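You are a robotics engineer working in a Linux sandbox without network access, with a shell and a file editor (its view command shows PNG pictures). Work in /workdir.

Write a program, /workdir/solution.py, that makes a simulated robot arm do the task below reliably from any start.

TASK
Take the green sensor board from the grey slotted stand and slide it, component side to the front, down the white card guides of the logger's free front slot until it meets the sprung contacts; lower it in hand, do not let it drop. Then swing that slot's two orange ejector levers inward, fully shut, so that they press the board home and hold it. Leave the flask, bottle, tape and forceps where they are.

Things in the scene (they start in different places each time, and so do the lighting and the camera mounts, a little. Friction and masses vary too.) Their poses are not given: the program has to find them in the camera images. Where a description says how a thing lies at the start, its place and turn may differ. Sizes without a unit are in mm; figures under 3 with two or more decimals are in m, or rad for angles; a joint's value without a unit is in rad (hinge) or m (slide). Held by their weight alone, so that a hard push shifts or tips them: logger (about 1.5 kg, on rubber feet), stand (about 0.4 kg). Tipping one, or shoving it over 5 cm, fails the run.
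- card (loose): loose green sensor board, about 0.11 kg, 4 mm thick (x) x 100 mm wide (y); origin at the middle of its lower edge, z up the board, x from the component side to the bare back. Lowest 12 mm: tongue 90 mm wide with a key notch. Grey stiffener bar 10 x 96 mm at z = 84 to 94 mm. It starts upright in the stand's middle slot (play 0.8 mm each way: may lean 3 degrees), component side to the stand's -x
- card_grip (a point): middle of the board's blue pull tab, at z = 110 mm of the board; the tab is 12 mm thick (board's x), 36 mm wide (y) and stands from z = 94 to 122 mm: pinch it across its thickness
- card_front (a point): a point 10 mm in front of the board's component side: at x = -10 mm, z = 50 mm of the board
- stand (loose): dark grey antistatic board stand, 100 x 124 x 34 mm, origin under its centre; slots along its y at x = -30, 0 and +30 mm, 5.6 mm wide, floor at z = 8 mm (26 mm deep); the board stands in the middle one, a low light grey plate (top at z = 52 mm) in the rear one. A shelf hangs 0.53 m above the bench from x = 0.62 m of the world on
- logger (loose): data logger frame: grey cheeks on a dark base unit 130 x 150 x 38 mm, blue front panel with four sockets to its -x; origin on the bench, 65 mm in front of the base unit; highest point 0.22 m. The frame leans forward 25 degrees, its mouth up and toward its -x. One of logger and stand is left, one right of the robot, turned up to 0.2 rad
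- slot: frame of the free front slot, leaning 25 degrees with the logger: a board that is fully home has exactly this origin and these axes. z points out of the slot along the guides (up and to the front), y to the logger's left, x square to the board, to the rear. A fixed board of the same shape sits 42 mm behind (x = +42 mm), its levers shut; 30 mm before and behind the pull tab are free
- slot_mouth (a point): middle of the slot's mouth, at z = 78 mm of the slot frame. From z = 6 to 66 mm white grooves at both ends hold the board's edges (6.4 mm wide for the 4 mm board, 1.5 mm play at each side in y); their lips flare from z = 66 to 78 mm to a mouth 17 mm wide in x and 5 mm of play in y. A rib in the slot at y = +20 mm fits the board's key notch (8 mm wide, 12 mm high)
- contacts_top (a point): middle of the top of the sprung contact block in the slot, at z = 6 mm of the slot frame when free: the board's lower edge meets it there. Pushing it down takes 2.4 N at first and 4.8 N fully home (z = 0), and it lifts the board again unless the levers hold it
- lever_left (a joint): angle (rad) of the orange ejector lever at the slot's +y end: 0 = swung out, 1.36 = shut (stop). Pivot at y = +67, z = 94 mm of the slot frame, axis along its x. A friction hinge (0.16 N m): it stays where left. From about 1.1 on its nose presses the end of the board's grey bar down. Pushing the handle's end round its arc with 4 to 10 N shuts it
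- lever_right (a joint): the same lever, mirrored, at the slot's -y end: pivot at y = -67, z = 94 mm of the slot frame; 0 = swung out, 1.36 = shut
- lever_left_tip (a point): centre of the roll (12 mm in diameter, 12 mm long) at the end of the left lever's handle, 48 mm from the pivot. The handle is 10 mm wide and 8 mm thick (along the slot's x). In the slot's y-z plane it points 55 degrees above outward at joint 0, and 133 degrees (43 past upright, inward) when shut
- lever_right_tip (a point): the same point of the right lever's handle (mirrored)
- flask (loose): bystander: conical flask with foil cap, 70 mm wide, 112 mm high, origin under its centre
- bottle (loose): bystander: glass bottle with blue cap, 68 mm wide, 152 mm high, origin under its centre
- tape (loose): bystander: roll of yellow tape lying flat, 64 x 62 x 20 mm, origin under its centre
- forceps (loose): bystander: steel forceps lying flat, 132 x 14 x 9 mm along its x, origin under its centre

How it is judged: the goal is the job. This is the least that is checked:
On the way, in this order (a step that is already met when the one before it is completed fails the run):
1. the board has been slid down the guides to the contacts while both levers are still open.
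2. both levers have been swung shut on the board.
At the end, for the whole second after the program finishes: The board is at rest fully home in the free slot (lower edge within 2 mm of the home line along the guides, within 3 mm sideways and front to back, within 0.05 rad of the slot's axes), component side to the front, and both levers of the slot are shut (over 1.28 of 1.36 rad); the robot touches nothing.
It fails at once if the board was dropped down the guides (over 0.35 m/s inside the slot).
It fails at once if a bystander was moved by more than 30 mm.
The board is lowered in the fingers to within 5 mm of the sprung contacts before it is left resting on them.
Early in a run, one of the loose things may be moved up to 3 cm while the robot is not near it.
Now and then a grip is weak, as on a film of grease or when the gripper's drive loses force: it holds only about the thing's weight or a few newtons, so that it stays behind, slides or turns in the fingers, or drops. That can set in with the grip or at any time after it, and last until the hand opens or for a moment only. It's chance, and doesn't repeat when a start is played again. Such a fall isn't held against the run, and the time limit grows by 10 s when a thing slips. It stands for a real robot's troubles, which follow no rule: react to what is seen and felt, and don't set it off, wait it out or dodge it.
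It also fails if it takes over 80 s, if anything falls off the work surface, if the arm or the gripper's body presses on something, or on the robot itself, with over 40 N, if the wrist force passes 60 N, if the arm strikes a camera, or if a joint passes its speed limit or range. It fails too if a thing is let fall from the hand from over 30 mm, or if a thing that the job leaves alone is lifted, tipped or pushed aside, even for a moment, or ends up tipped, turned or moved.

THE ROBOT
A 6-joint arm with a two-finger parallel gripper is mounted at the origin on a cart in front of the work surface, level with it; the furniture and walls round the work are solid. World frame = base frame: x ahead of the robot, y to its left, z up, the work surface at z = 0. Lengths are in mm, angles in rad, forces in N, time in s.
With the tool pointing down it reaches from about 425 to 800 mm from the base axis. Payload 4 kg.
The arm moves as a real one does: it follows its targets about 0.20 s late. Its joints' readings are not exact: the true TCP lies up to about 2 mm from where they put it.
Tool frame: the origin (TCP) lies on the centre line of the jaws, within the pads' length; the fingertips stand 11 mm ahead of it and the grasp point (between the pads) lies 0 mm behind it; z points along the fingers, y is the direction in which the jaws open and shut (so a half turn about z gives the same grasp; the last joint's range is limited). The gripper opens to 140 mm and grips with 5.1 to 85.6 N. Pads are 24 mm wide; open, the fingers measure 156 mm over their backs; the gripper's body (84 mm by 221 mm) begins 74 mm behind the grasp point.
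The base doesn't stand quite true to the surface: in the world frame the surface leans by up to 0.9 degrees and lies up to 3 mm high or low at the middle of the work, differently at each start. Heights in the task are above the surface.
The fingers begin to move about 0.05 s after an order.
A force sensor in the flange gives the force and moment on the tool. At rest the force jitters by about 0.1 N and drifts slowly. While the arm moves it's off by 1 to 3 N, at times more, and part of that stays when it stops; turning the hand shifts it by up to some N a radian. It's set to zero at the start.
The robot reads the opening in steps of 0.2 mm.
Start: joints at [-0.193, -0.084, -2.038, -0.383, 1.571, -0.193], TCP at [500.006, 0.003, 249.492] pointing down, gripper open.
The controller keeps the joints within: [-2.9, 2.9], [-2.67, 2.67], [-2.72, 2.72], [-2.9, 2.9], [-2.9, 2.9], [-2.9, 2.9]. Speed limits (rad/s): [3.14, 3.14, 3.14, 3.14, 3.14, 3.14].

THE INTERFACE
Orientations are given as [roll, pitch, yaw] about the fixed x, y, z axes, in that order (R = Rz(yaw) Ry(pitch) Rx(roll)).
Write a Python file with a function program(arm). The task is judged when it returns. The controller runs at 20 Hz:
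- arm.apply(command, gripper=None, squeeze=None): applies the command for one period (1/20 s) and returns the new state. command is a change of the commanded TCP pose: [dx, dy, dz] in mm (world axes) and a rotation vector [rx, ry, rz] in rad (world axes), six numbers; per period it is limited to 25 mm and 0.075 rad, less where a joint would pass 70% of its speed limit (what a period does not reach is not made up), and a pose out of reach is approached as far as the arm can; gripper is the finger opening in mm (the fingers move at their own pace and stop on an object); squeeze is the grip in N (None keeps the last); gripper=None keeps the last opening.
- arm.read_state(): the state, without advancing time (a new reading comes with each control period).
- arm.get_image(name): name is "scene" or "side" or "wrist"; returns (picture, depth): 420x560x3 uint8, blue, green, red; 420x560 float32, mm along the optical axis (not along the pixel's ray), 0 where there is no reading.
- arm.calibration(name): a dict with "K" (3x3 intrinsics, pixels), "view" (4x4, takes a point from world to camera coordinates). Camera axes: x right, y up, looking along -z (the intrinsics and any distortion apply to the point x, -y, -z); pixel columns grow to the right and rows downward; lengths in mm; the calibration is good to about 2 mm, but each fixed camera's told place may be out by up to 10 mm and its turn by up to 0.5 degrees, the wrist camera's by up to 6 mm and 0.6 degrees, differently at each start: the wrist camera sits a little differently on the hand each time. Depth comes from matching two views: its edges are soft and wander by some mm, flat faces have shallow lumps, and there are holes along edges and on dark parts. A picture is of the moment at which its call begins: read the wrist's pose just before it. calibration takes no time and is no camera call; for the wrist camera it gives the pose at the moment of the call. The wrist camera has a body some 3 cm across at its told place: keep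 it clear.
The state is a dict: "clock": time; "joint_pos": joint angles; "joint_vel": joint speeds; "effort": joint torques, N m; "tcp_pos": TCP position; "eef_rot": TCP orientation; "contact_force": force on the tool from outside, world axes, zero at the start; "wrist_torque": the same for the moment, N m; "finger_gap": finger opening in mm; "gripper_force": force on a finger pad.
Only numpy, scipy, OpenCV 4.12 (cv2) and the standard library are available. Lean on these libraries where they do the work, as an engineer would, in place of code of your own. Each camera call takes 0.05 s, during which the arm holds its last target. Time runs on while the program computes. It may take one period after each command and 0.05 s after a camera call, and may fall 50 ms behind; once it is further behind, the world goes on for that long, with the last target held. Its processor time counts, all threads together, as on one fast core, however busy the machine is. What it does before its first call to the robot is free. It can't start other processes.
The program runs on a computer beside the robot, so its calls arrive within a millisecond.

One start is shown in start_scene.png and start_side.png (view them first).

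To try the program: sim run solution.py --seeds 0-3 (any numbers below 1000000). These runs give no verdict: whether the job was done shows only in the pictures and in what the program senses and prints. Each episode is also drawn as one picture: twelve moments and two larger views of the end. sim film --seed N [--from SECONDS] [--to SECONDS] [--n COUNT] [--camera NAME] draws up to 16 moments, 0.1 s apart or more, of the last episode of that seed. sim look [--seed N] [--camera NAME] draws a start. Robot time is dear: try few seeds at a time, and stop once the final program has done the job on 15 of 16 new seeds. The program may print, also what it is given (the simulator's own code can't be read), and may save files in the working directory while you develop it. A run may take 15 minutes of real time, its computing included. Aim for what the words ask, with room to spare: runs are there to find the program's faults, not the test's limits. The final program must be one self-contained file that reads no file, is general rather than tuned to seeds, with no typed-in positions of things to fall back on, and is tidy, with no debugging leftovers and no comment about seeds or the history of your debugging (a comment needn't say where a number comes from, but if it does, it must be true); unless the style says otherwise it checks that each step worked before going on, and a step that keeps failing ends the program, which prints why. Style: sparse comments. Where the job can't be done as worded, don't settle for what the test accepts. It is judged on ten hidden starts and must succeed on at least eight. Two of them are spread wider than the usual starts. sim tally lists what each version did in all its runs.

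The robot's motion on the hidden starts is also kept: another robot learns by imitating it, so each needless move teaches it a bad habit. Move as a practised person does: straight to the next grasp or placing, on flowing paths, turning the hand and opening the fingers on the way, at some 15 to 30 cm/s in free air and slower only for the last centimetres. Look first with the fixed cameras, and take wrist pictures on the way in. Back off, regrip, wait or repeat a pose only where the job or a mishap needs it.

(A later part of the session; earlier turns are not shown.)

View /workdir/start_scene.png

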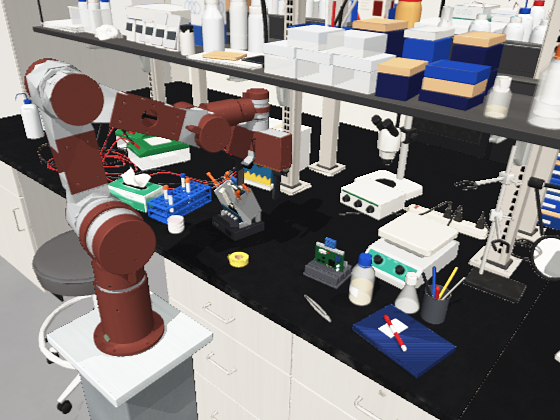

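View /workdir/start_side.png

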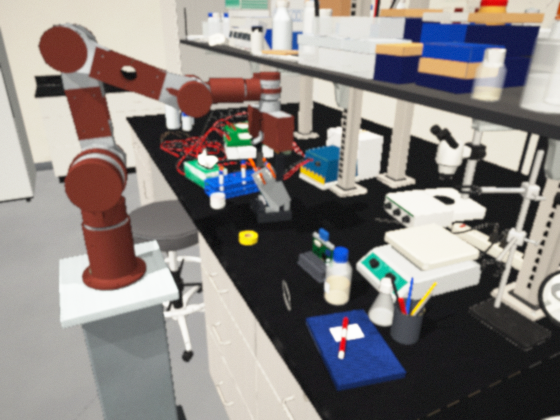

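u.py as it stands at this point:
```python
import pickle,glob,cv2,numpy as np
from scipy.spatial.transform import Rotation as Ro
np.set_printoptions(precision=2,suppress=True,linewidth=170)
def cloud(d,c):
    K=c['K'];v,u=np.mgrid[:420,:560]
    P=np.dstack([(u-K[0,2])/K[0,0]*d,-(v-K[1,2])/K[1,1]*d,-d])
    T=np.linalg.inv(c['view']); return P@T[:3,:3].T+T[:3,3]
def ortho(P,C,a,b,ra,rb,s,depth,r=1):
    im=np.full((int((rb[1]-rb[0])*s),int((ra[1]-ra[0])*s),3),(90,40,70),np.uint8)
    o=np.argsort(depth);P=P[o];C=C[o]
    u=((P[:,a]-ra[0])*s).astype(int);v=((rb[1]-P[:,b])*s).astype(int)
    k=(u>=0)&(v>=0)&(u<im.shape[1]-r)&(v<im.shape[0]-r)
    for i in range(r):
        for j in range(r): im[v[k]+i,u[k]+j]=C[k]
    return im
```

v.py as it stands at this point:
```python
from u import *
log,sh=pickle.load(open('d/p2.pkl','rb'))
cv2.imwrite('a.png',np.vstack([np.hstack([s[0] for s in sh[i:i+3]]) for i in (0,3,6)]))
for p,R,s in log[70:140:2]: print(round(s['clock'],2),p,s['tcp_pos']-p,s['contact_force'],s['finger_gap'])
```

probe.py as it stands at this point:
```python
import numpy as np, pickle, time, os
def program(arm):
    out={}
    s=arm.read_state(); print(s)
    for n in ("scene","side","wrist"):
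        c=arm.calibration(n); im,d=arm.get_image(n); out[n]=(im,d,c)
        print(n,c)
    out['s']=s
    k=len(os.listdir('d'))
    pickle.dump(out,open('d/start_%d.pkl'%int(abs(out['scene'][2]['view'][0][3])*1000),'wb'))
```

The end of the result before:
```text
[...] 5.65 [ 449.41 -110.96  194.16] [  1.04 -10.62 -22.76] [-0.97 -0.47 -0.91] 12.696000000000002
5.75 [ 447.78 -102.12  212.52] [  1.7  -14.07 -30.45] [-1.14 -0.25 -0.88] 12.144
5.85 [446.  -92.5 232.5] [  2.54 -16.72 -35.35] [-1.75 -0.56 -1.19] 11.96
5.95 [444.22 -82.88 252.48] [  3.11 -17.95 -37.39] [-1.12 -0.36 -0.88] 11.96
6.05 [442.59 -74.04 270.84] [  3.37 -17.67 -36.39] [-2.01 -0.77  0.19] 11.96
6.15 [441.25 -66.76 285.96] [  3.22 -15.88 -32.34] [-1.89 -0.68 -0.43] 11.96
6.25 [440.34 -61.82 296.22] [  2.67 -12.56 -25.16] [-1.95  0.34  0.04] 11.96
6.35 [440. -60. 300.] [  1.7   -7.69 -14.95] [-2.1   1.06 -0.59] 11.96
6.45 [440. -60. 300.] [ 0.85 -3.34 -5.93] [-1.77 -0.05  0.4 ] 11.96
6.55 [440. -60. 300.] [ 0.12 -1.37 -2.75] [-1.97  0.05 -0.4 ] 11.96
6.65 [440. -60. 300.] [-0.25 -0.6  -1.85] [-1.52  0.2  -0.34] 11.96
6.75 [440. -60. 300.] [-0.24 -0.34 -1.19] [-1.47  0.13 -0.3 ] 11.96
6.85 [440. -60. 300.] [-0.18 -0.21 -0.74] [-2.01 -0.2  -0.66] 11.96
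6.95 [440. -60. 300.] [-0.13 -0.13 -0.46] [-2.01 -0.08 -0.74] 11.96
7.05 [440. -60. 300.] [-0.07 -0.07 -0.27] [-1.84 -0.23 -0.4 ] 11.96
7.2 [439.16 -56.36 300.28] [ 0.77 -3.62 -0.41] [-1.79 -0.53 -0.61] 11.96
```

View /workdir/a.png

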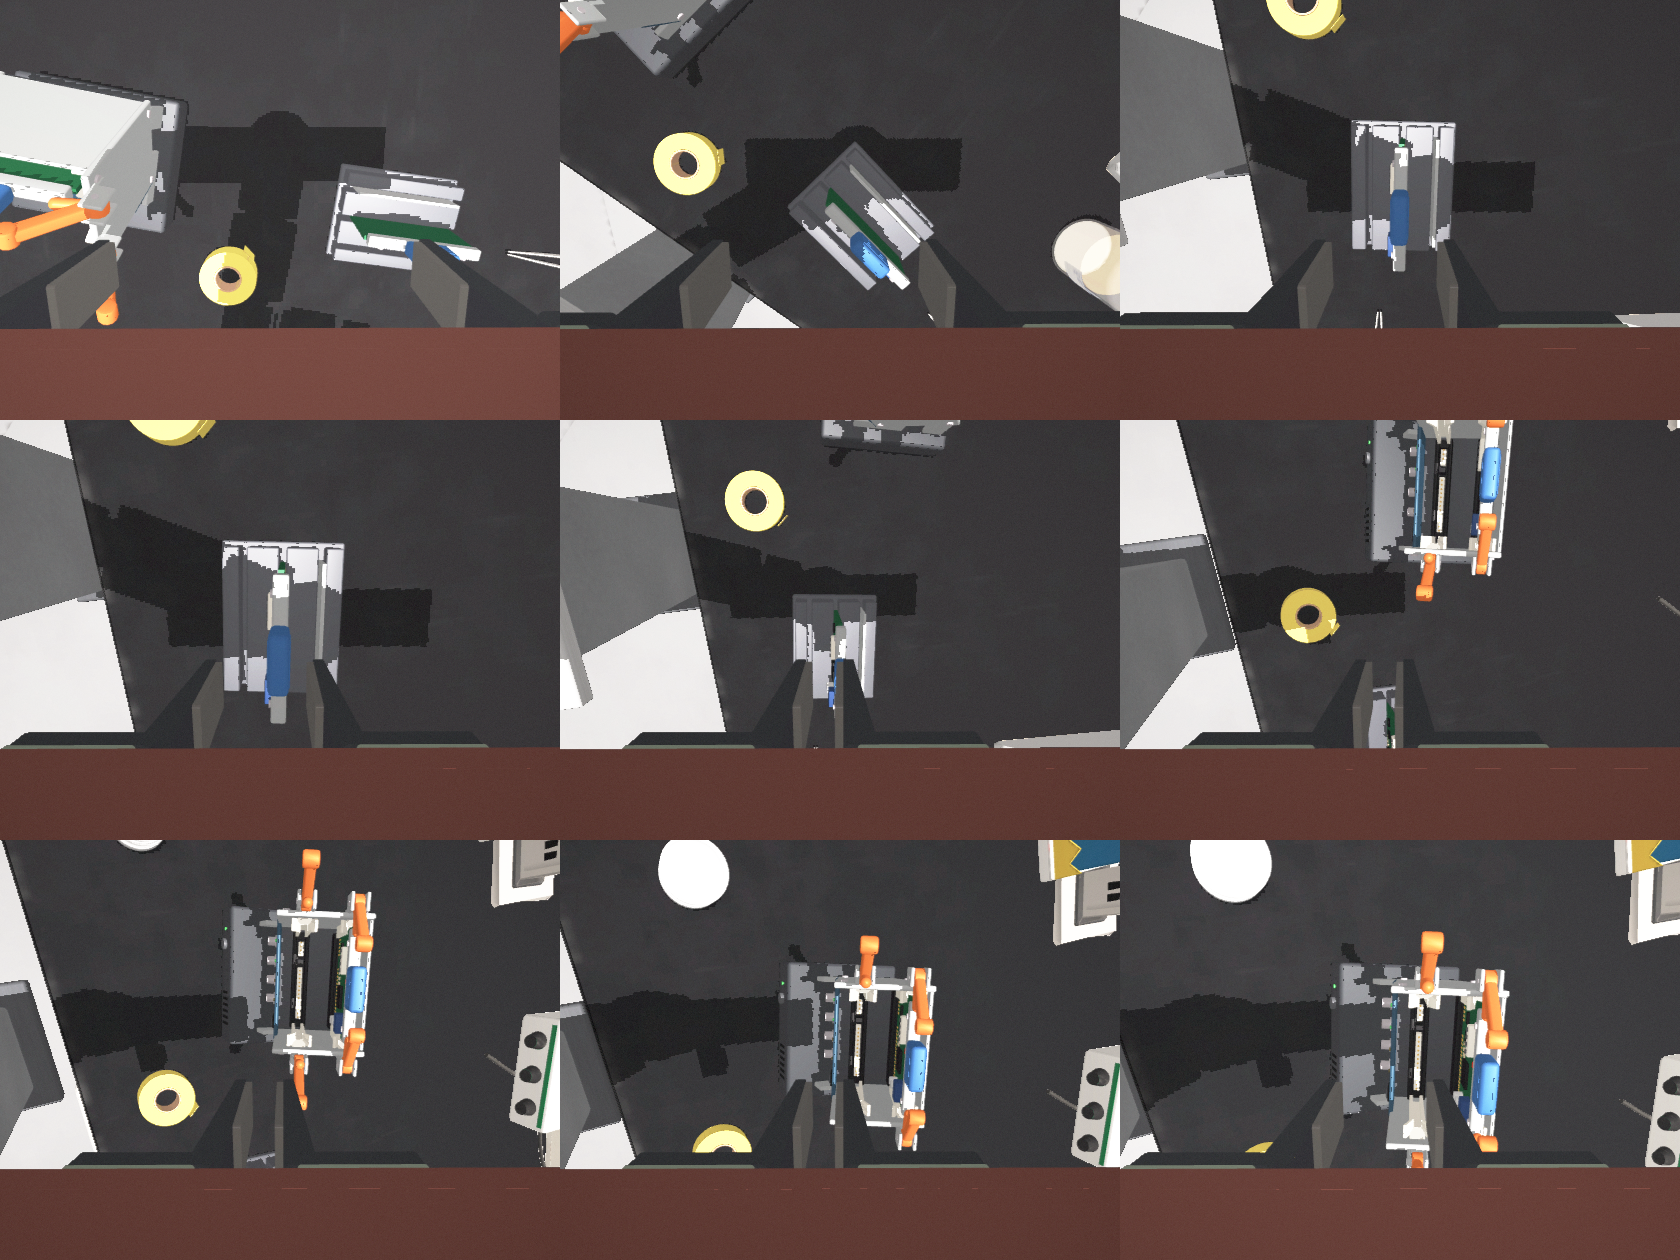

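```bash
cd /workdir; cat > v.py <<'E'
from u import *
from scipy.optimize import least_squares
log,sh=pickle.load(open('d/p2.pkl','rb'))
q=np.array([l[2]['joint_pos'] for l in log]);P=np.array([l[2]['tcp_pos'] for l in log]);R=Ro.from_euler('xyz',[l[2]['eef_rot'] for l in log]).as_matrix()
import itertools
best=[]
for sg in itertools.product((1,-1),repeat=5):
  for a5,a6 in (('z','y'),('x','y'),('x','z'),('z','x')):
    M=Ro.from_euler('z',q[:,:1])
    for k,ax in enumerate(['y','y','y',a5,a6]): M=M*Ro.from_euler(ax,sg[k]*q[:,k+1:k+2])
    E=M.inv()*Ro.from_matrix(R); best.append(((E*E[0].inv()).magnitude().mean(),sg,a5,a6,E[0].as_matrix()))
best.sort(key=lambda x:x[0]);print(best[:2])
_,sg,a5,a6,E=best[0]
M=Ro.from_euler('z',q[:,:1]);cols=[M.as_matrix()]
for k,ax in enumerate(['y','y','y',a5,a6]): M=M*Ro.from_euler(ax,sg[k]*q[:,k+1:k+2]);cols.append(M.as_matrix())
A=np.concatenate(cols,2).reshape(-1,18);x=np.linalg.lstsq(A,P.ravel(),rcond=1e-5)[0];print(x.reshape(6,3),np.abs(A@x-P.ravel()).max())
rows=[]
for i in (2,3,6,7):
    im,d,c,s=sh[i]
    x0,y0=(170,100) if i<4 else (190,0 if i==6 else 80)
    dd=d[y0:y0+270,x0:x0+210]
    rows.append(np.vstack([cv2.resize(a,None,fx=2.3,fy=2.3,interpolation=0) for a in (im[y0:y0+270,x0:x0+210],cv2.applyColorMap(np.uint8(np.clip((dd-(120 if i<4 else 230))/250*255,0,255)),cv2.COLORMAP_TURBO))]))
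cv2.imwrite('a.png',np.hstack(rows))
rows=[]
Rs=(Ro.from_euler('z',-.2)*Ro.from_euler('y',-.436)).as_matrix()
for i in (6,7,8):
    im,d,c,s=sh[i];X=(cloud(d,c)[d>0]-[525,175,60])@Rs;C=im[d>0];k=(np.abs(X[:,1])<115)&(np.abs(X[:,0])<100);X=X[k];C=C[k]
    rows.append(np.hstack([ortho(X,C,0,1,(-100,100),(-115,115),2.4,X[:,2],2),ortho(X,C,0,2,(-100,100),(-60,170),2.4,-X[:,1],2),ortho(X,C,1,2,(-115,115),(-60,170),2.4,-X[:,0],2)]))
cv2.imwrite('b.png',np.vstack(rows))
E
python3 v.py
```

View /workdir/a.png

View /workdir/b.png

```text
[(np.float64(6.080546408181035e-16), (1, -1, 1, 1, -1), 'z', 'y', array([[ 0., -1.,  0.],
       [-0., -0., -1.],
       [ 1.,  0., -0.]])), (np.float64(0.12376276636629112), (1, -1, 1, -1, 1), 'z', 'y', array([[ 0.,  1., -0.],
       [-0.,  0.,  1.],
       [ 1.,  0.,  0.]]))]
[[   0.     23.92  301.55]
 [  -0.     23.92  315.51]
 [  -0.     23.91  312.82]
 [  -0.     23.91  113.53]
 [  -0.   -124.73  113.53]
 [   0.   -124.74    0.  ]] 1.0800249583553523e-12
```

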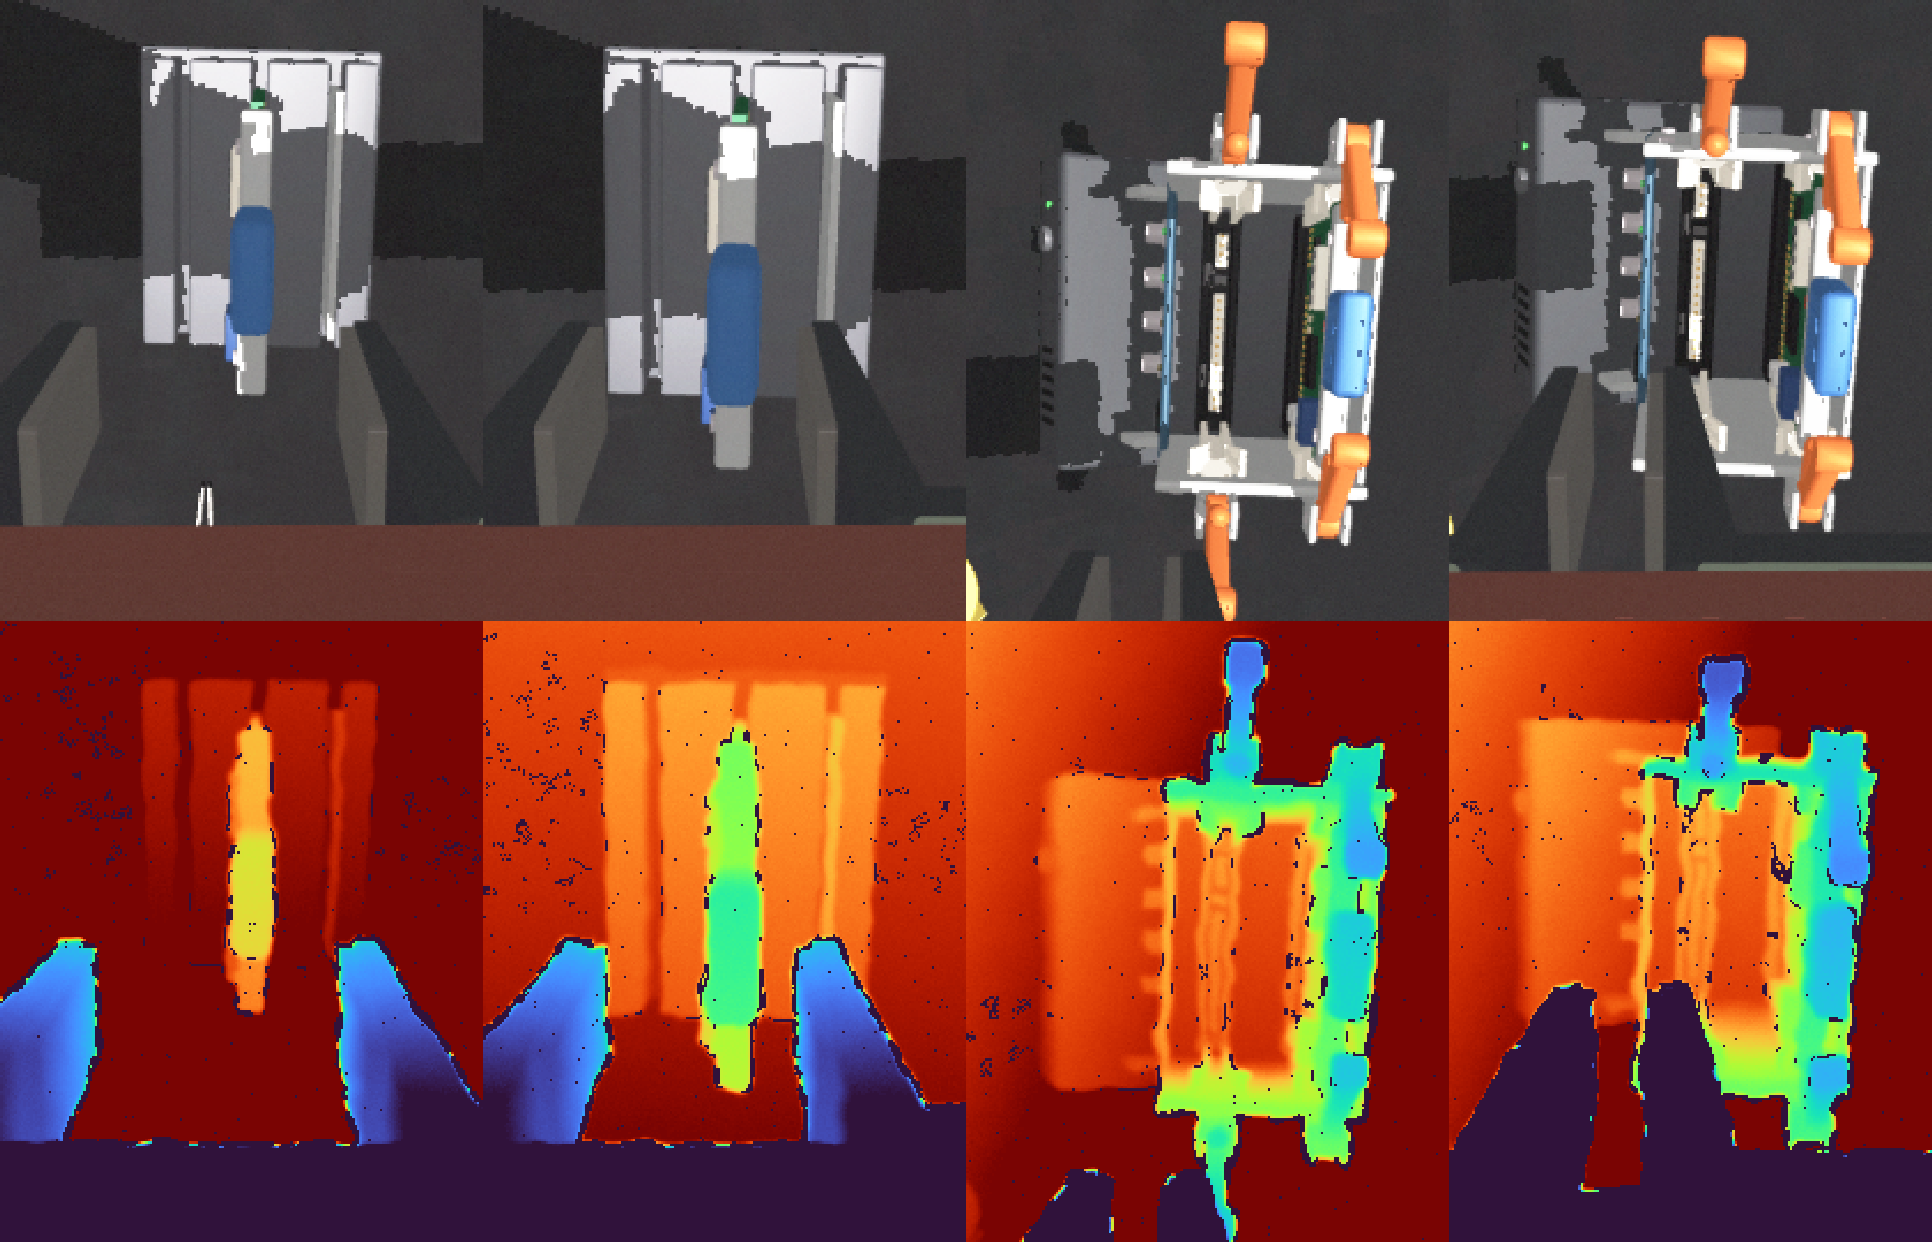

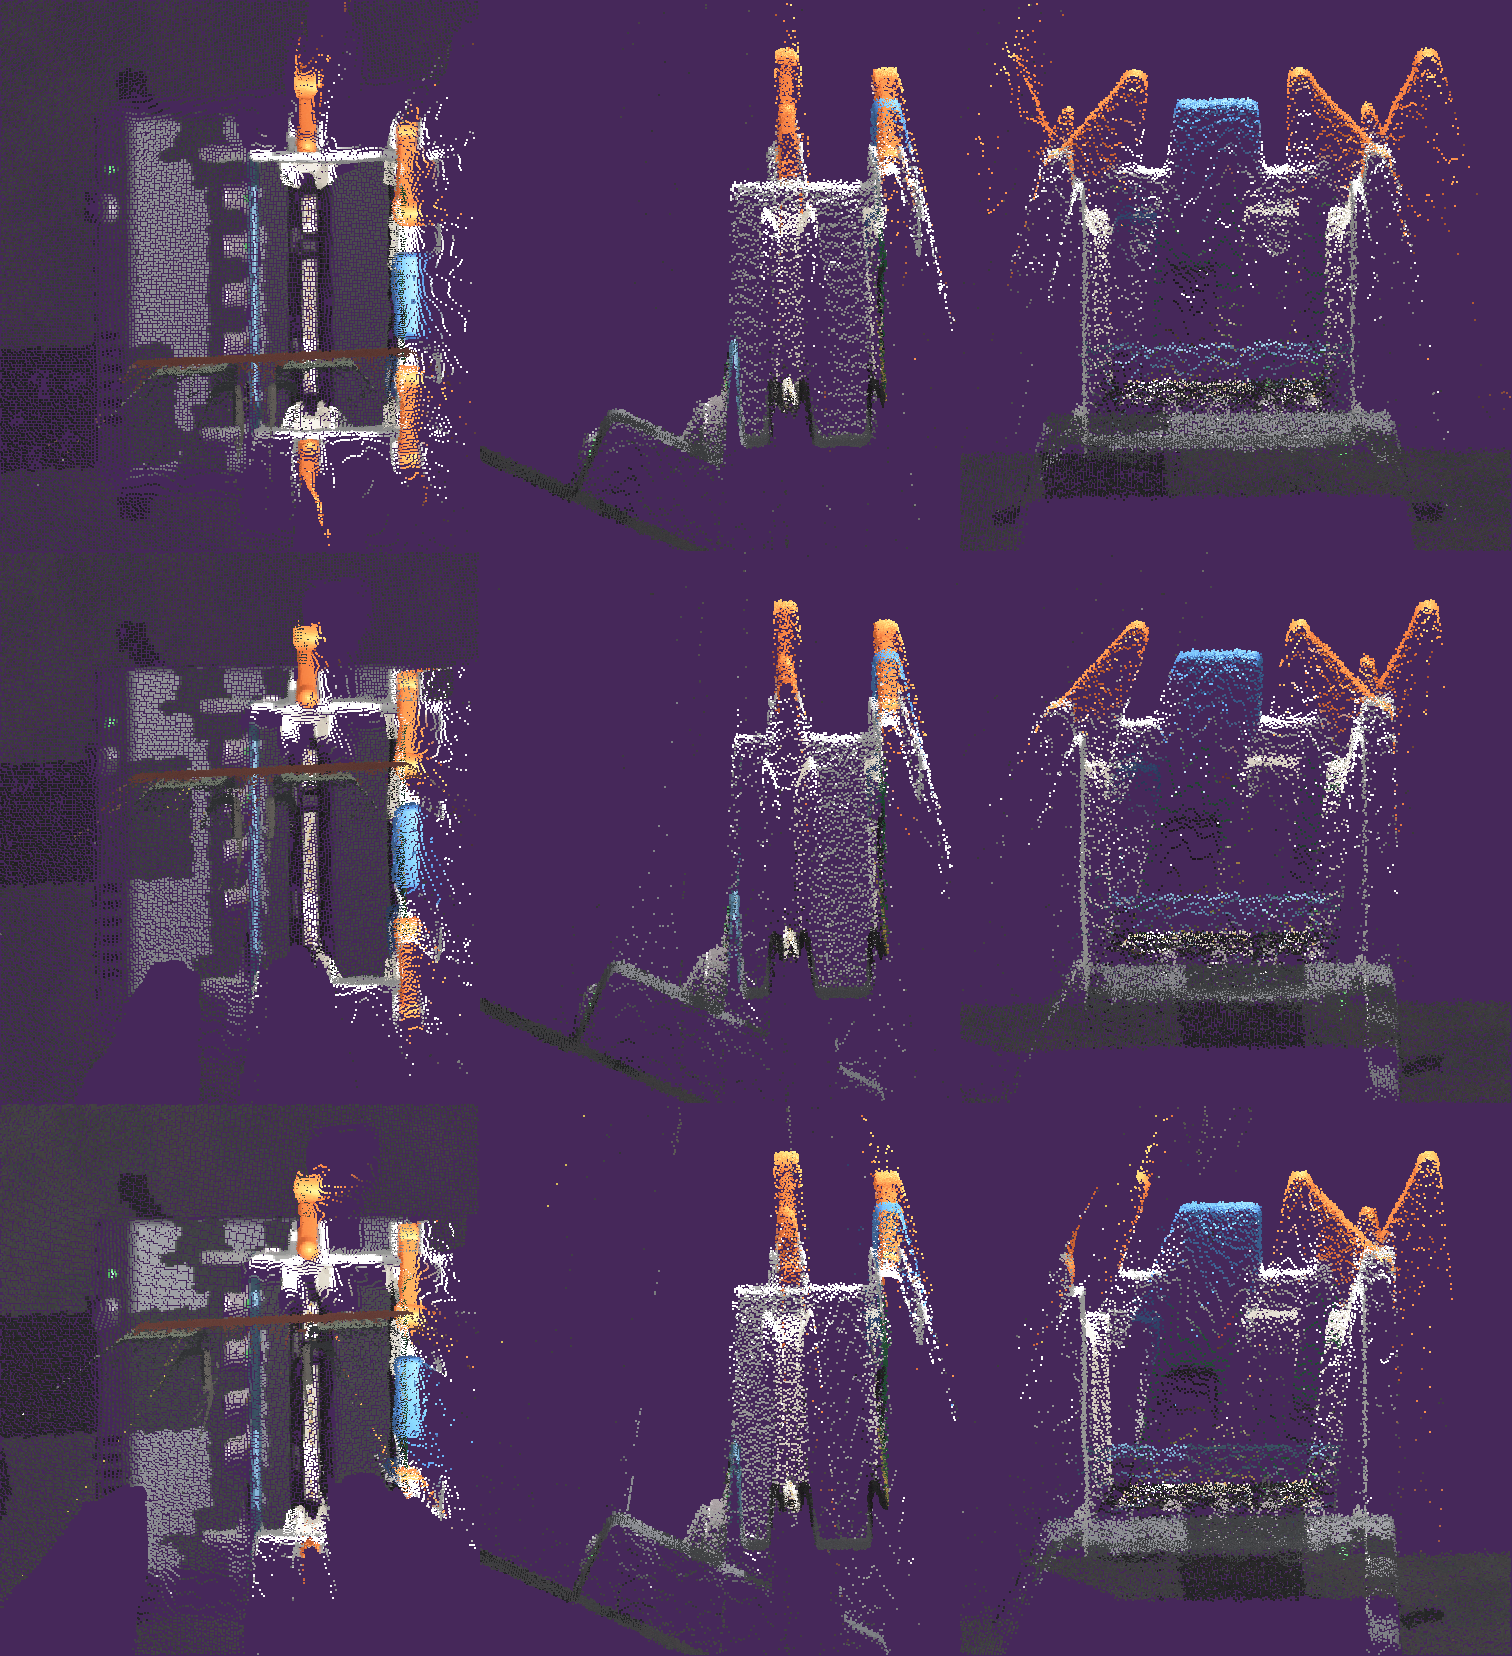

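```bash
cd /workdir; sed -i 's/; print(s)//; /print(n,c)/d' probe.py; sim run probe.py --seeds 6-21 | tail -1; cat > v.py <<'E'
from u import *
rows=[]
fs=sorted(glob.glob('d/start*'))
for f in fs[:4]:
    o=pickle.load(open(f,'rb'));im,d,c=o['wrist'];s=o['s']
    R=Ro.from_euler('xyz',s['eef_rot']).as_matrix();k=(d>0)&(d<215)
    X=(cloud(d,c)[k]-s['tcp_pos'])@R;C=np.uint8(np.clip(im[k]*2.,0,255))
    rows.append(np.hstack([ortho(X,C,1,2,(-110,110),(-100,20),3,X[:,0],2),ortho(X,C,0,2,(-40,60),(-100,20),3,X[:,1],2),ortho(X,C,1,0,(-110,110),(-60,60),3,-X[:,2],2)]))
cv2.imwrite('a.png',np.vstack(rows))
W=[cv2.resize(pickle.load(open(f,'rb'))['wrist'][0],None,fx=.55,fy=.55,interpolation=cv2.INTER_AREA) for f in fs[:20]]
cv2.imwrite('b.png',np.vstack([np.hstack(W[i:i+5]) for i in range(0,20,5)]))
E
python3 v.py
```

View /workdir/a.png

View /workdir/b.png

```text
16 run
```

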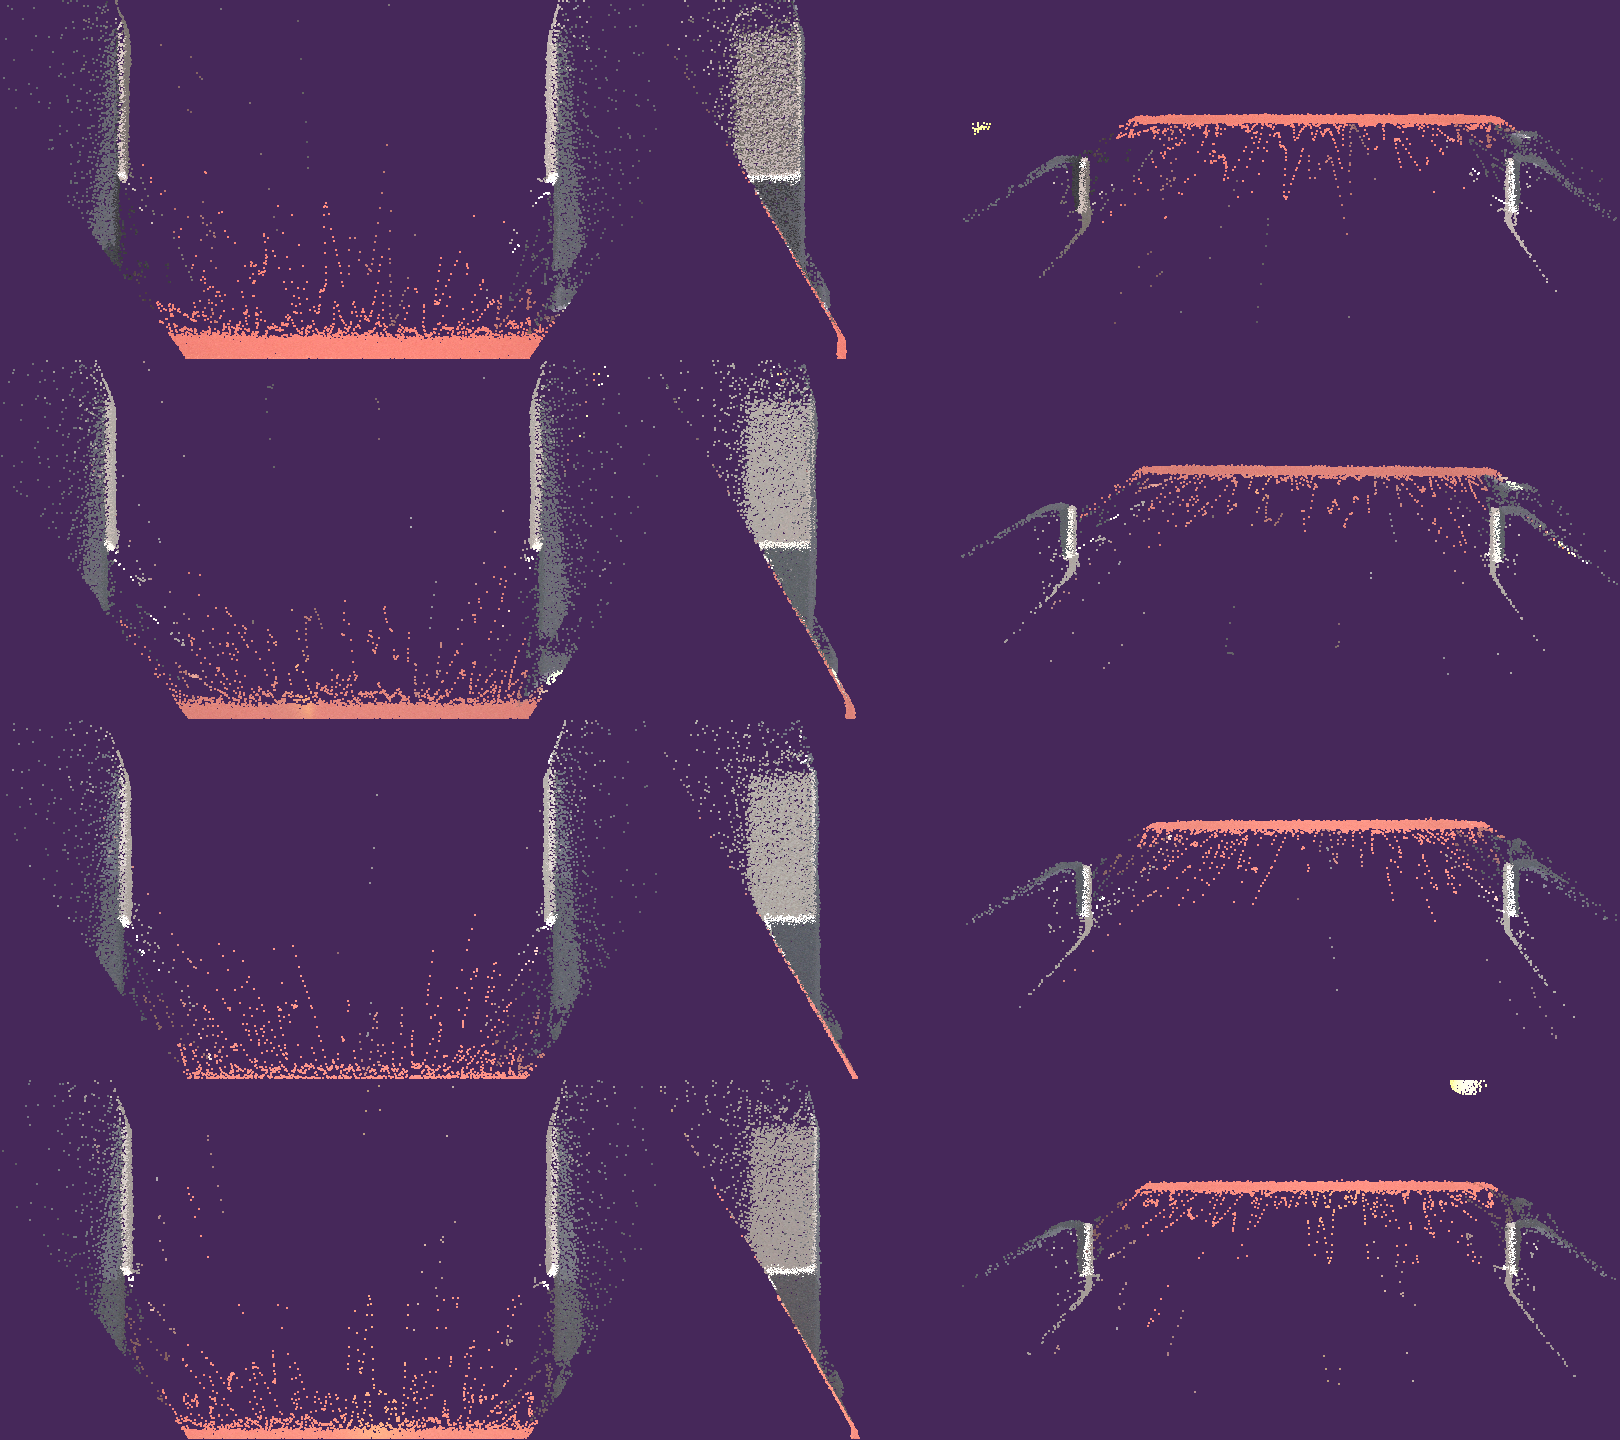

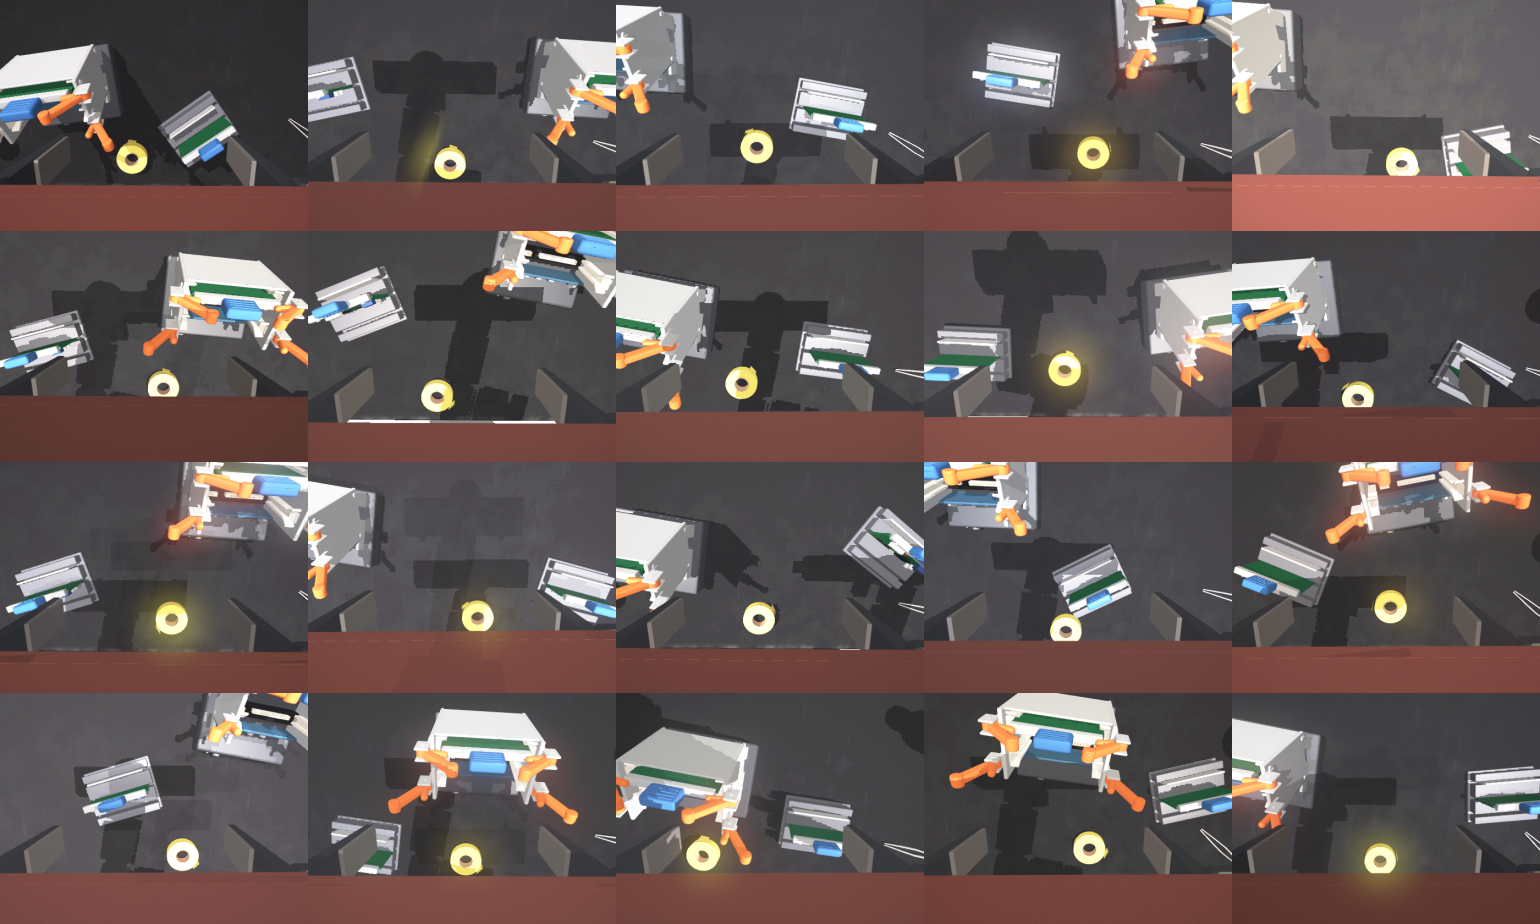

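```bash
cd /workdir; cat > v.py <<'E'
from u import *
fs=sorted(glob.glob('d/start*'))
W=[cv2.resize(np.uint8(np.clip(pickle.load(open(f,'rb'))['wrist'][0][225:350]*1.8,0,255)),None,fx=2.6,fy=2.6,interpolation=0) for f in (fs[1],fs[4],fs[17])]
cv2.imwrite('a.png',np.vstack(W))
for f in fs:
    im=pickle.load(open(f,'rb'))['wrist'][0].astype(float);r=im[270:,:,2]-im[270:,:,0]
    g=np.diff(cv2.blur(r,(9,1)),axis=0);e=g.argmax(0);print(e[::62]+270)
E
python3 v.py
```

View /workdir/a.png

```text
[335 335 336 336 336 336 337 337 337 338]
[329 329 330 330 331 331 331 332 332 333]
[336 335 335 335 335 334 334 334 334 333]
[329 329 329 329 329 329 329 329 329 329]
[316 316 317 317 318 318 319 319 320 320]
[298 298 299 299 299 299 300 300 300 301]
[347 347 348 348 348 348 349 349 349 350]
[328 328 328 328 327 327 327 327 327 326]
[270 337 337 337 337 337 337 336 336 336]
[319 319 319 319 319 319 319 319 319 320]
[343 343 343 344 344 312 344 344 344 345]
[308 308 307 307 307 296 306 305 305 283]
[337 337 338 338 339 339 339 340 340 341]
[324 324 324 324 324 324 324 324 324 324]
[336 335 335 335 334 334 334 334 333 333]
[327 327 326 326 326 325 325 325 325 324]
[331 331 331 332 332 332 332 333 333 333]
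[327 327 327 327 326 326 293 326 326 325]
[331 331 330 330 330 329 329 329 328 328]
[327 327 327 326 278 326 326 326 326 326]
[330 330 331 331 276 332 332 333 333 334]
```

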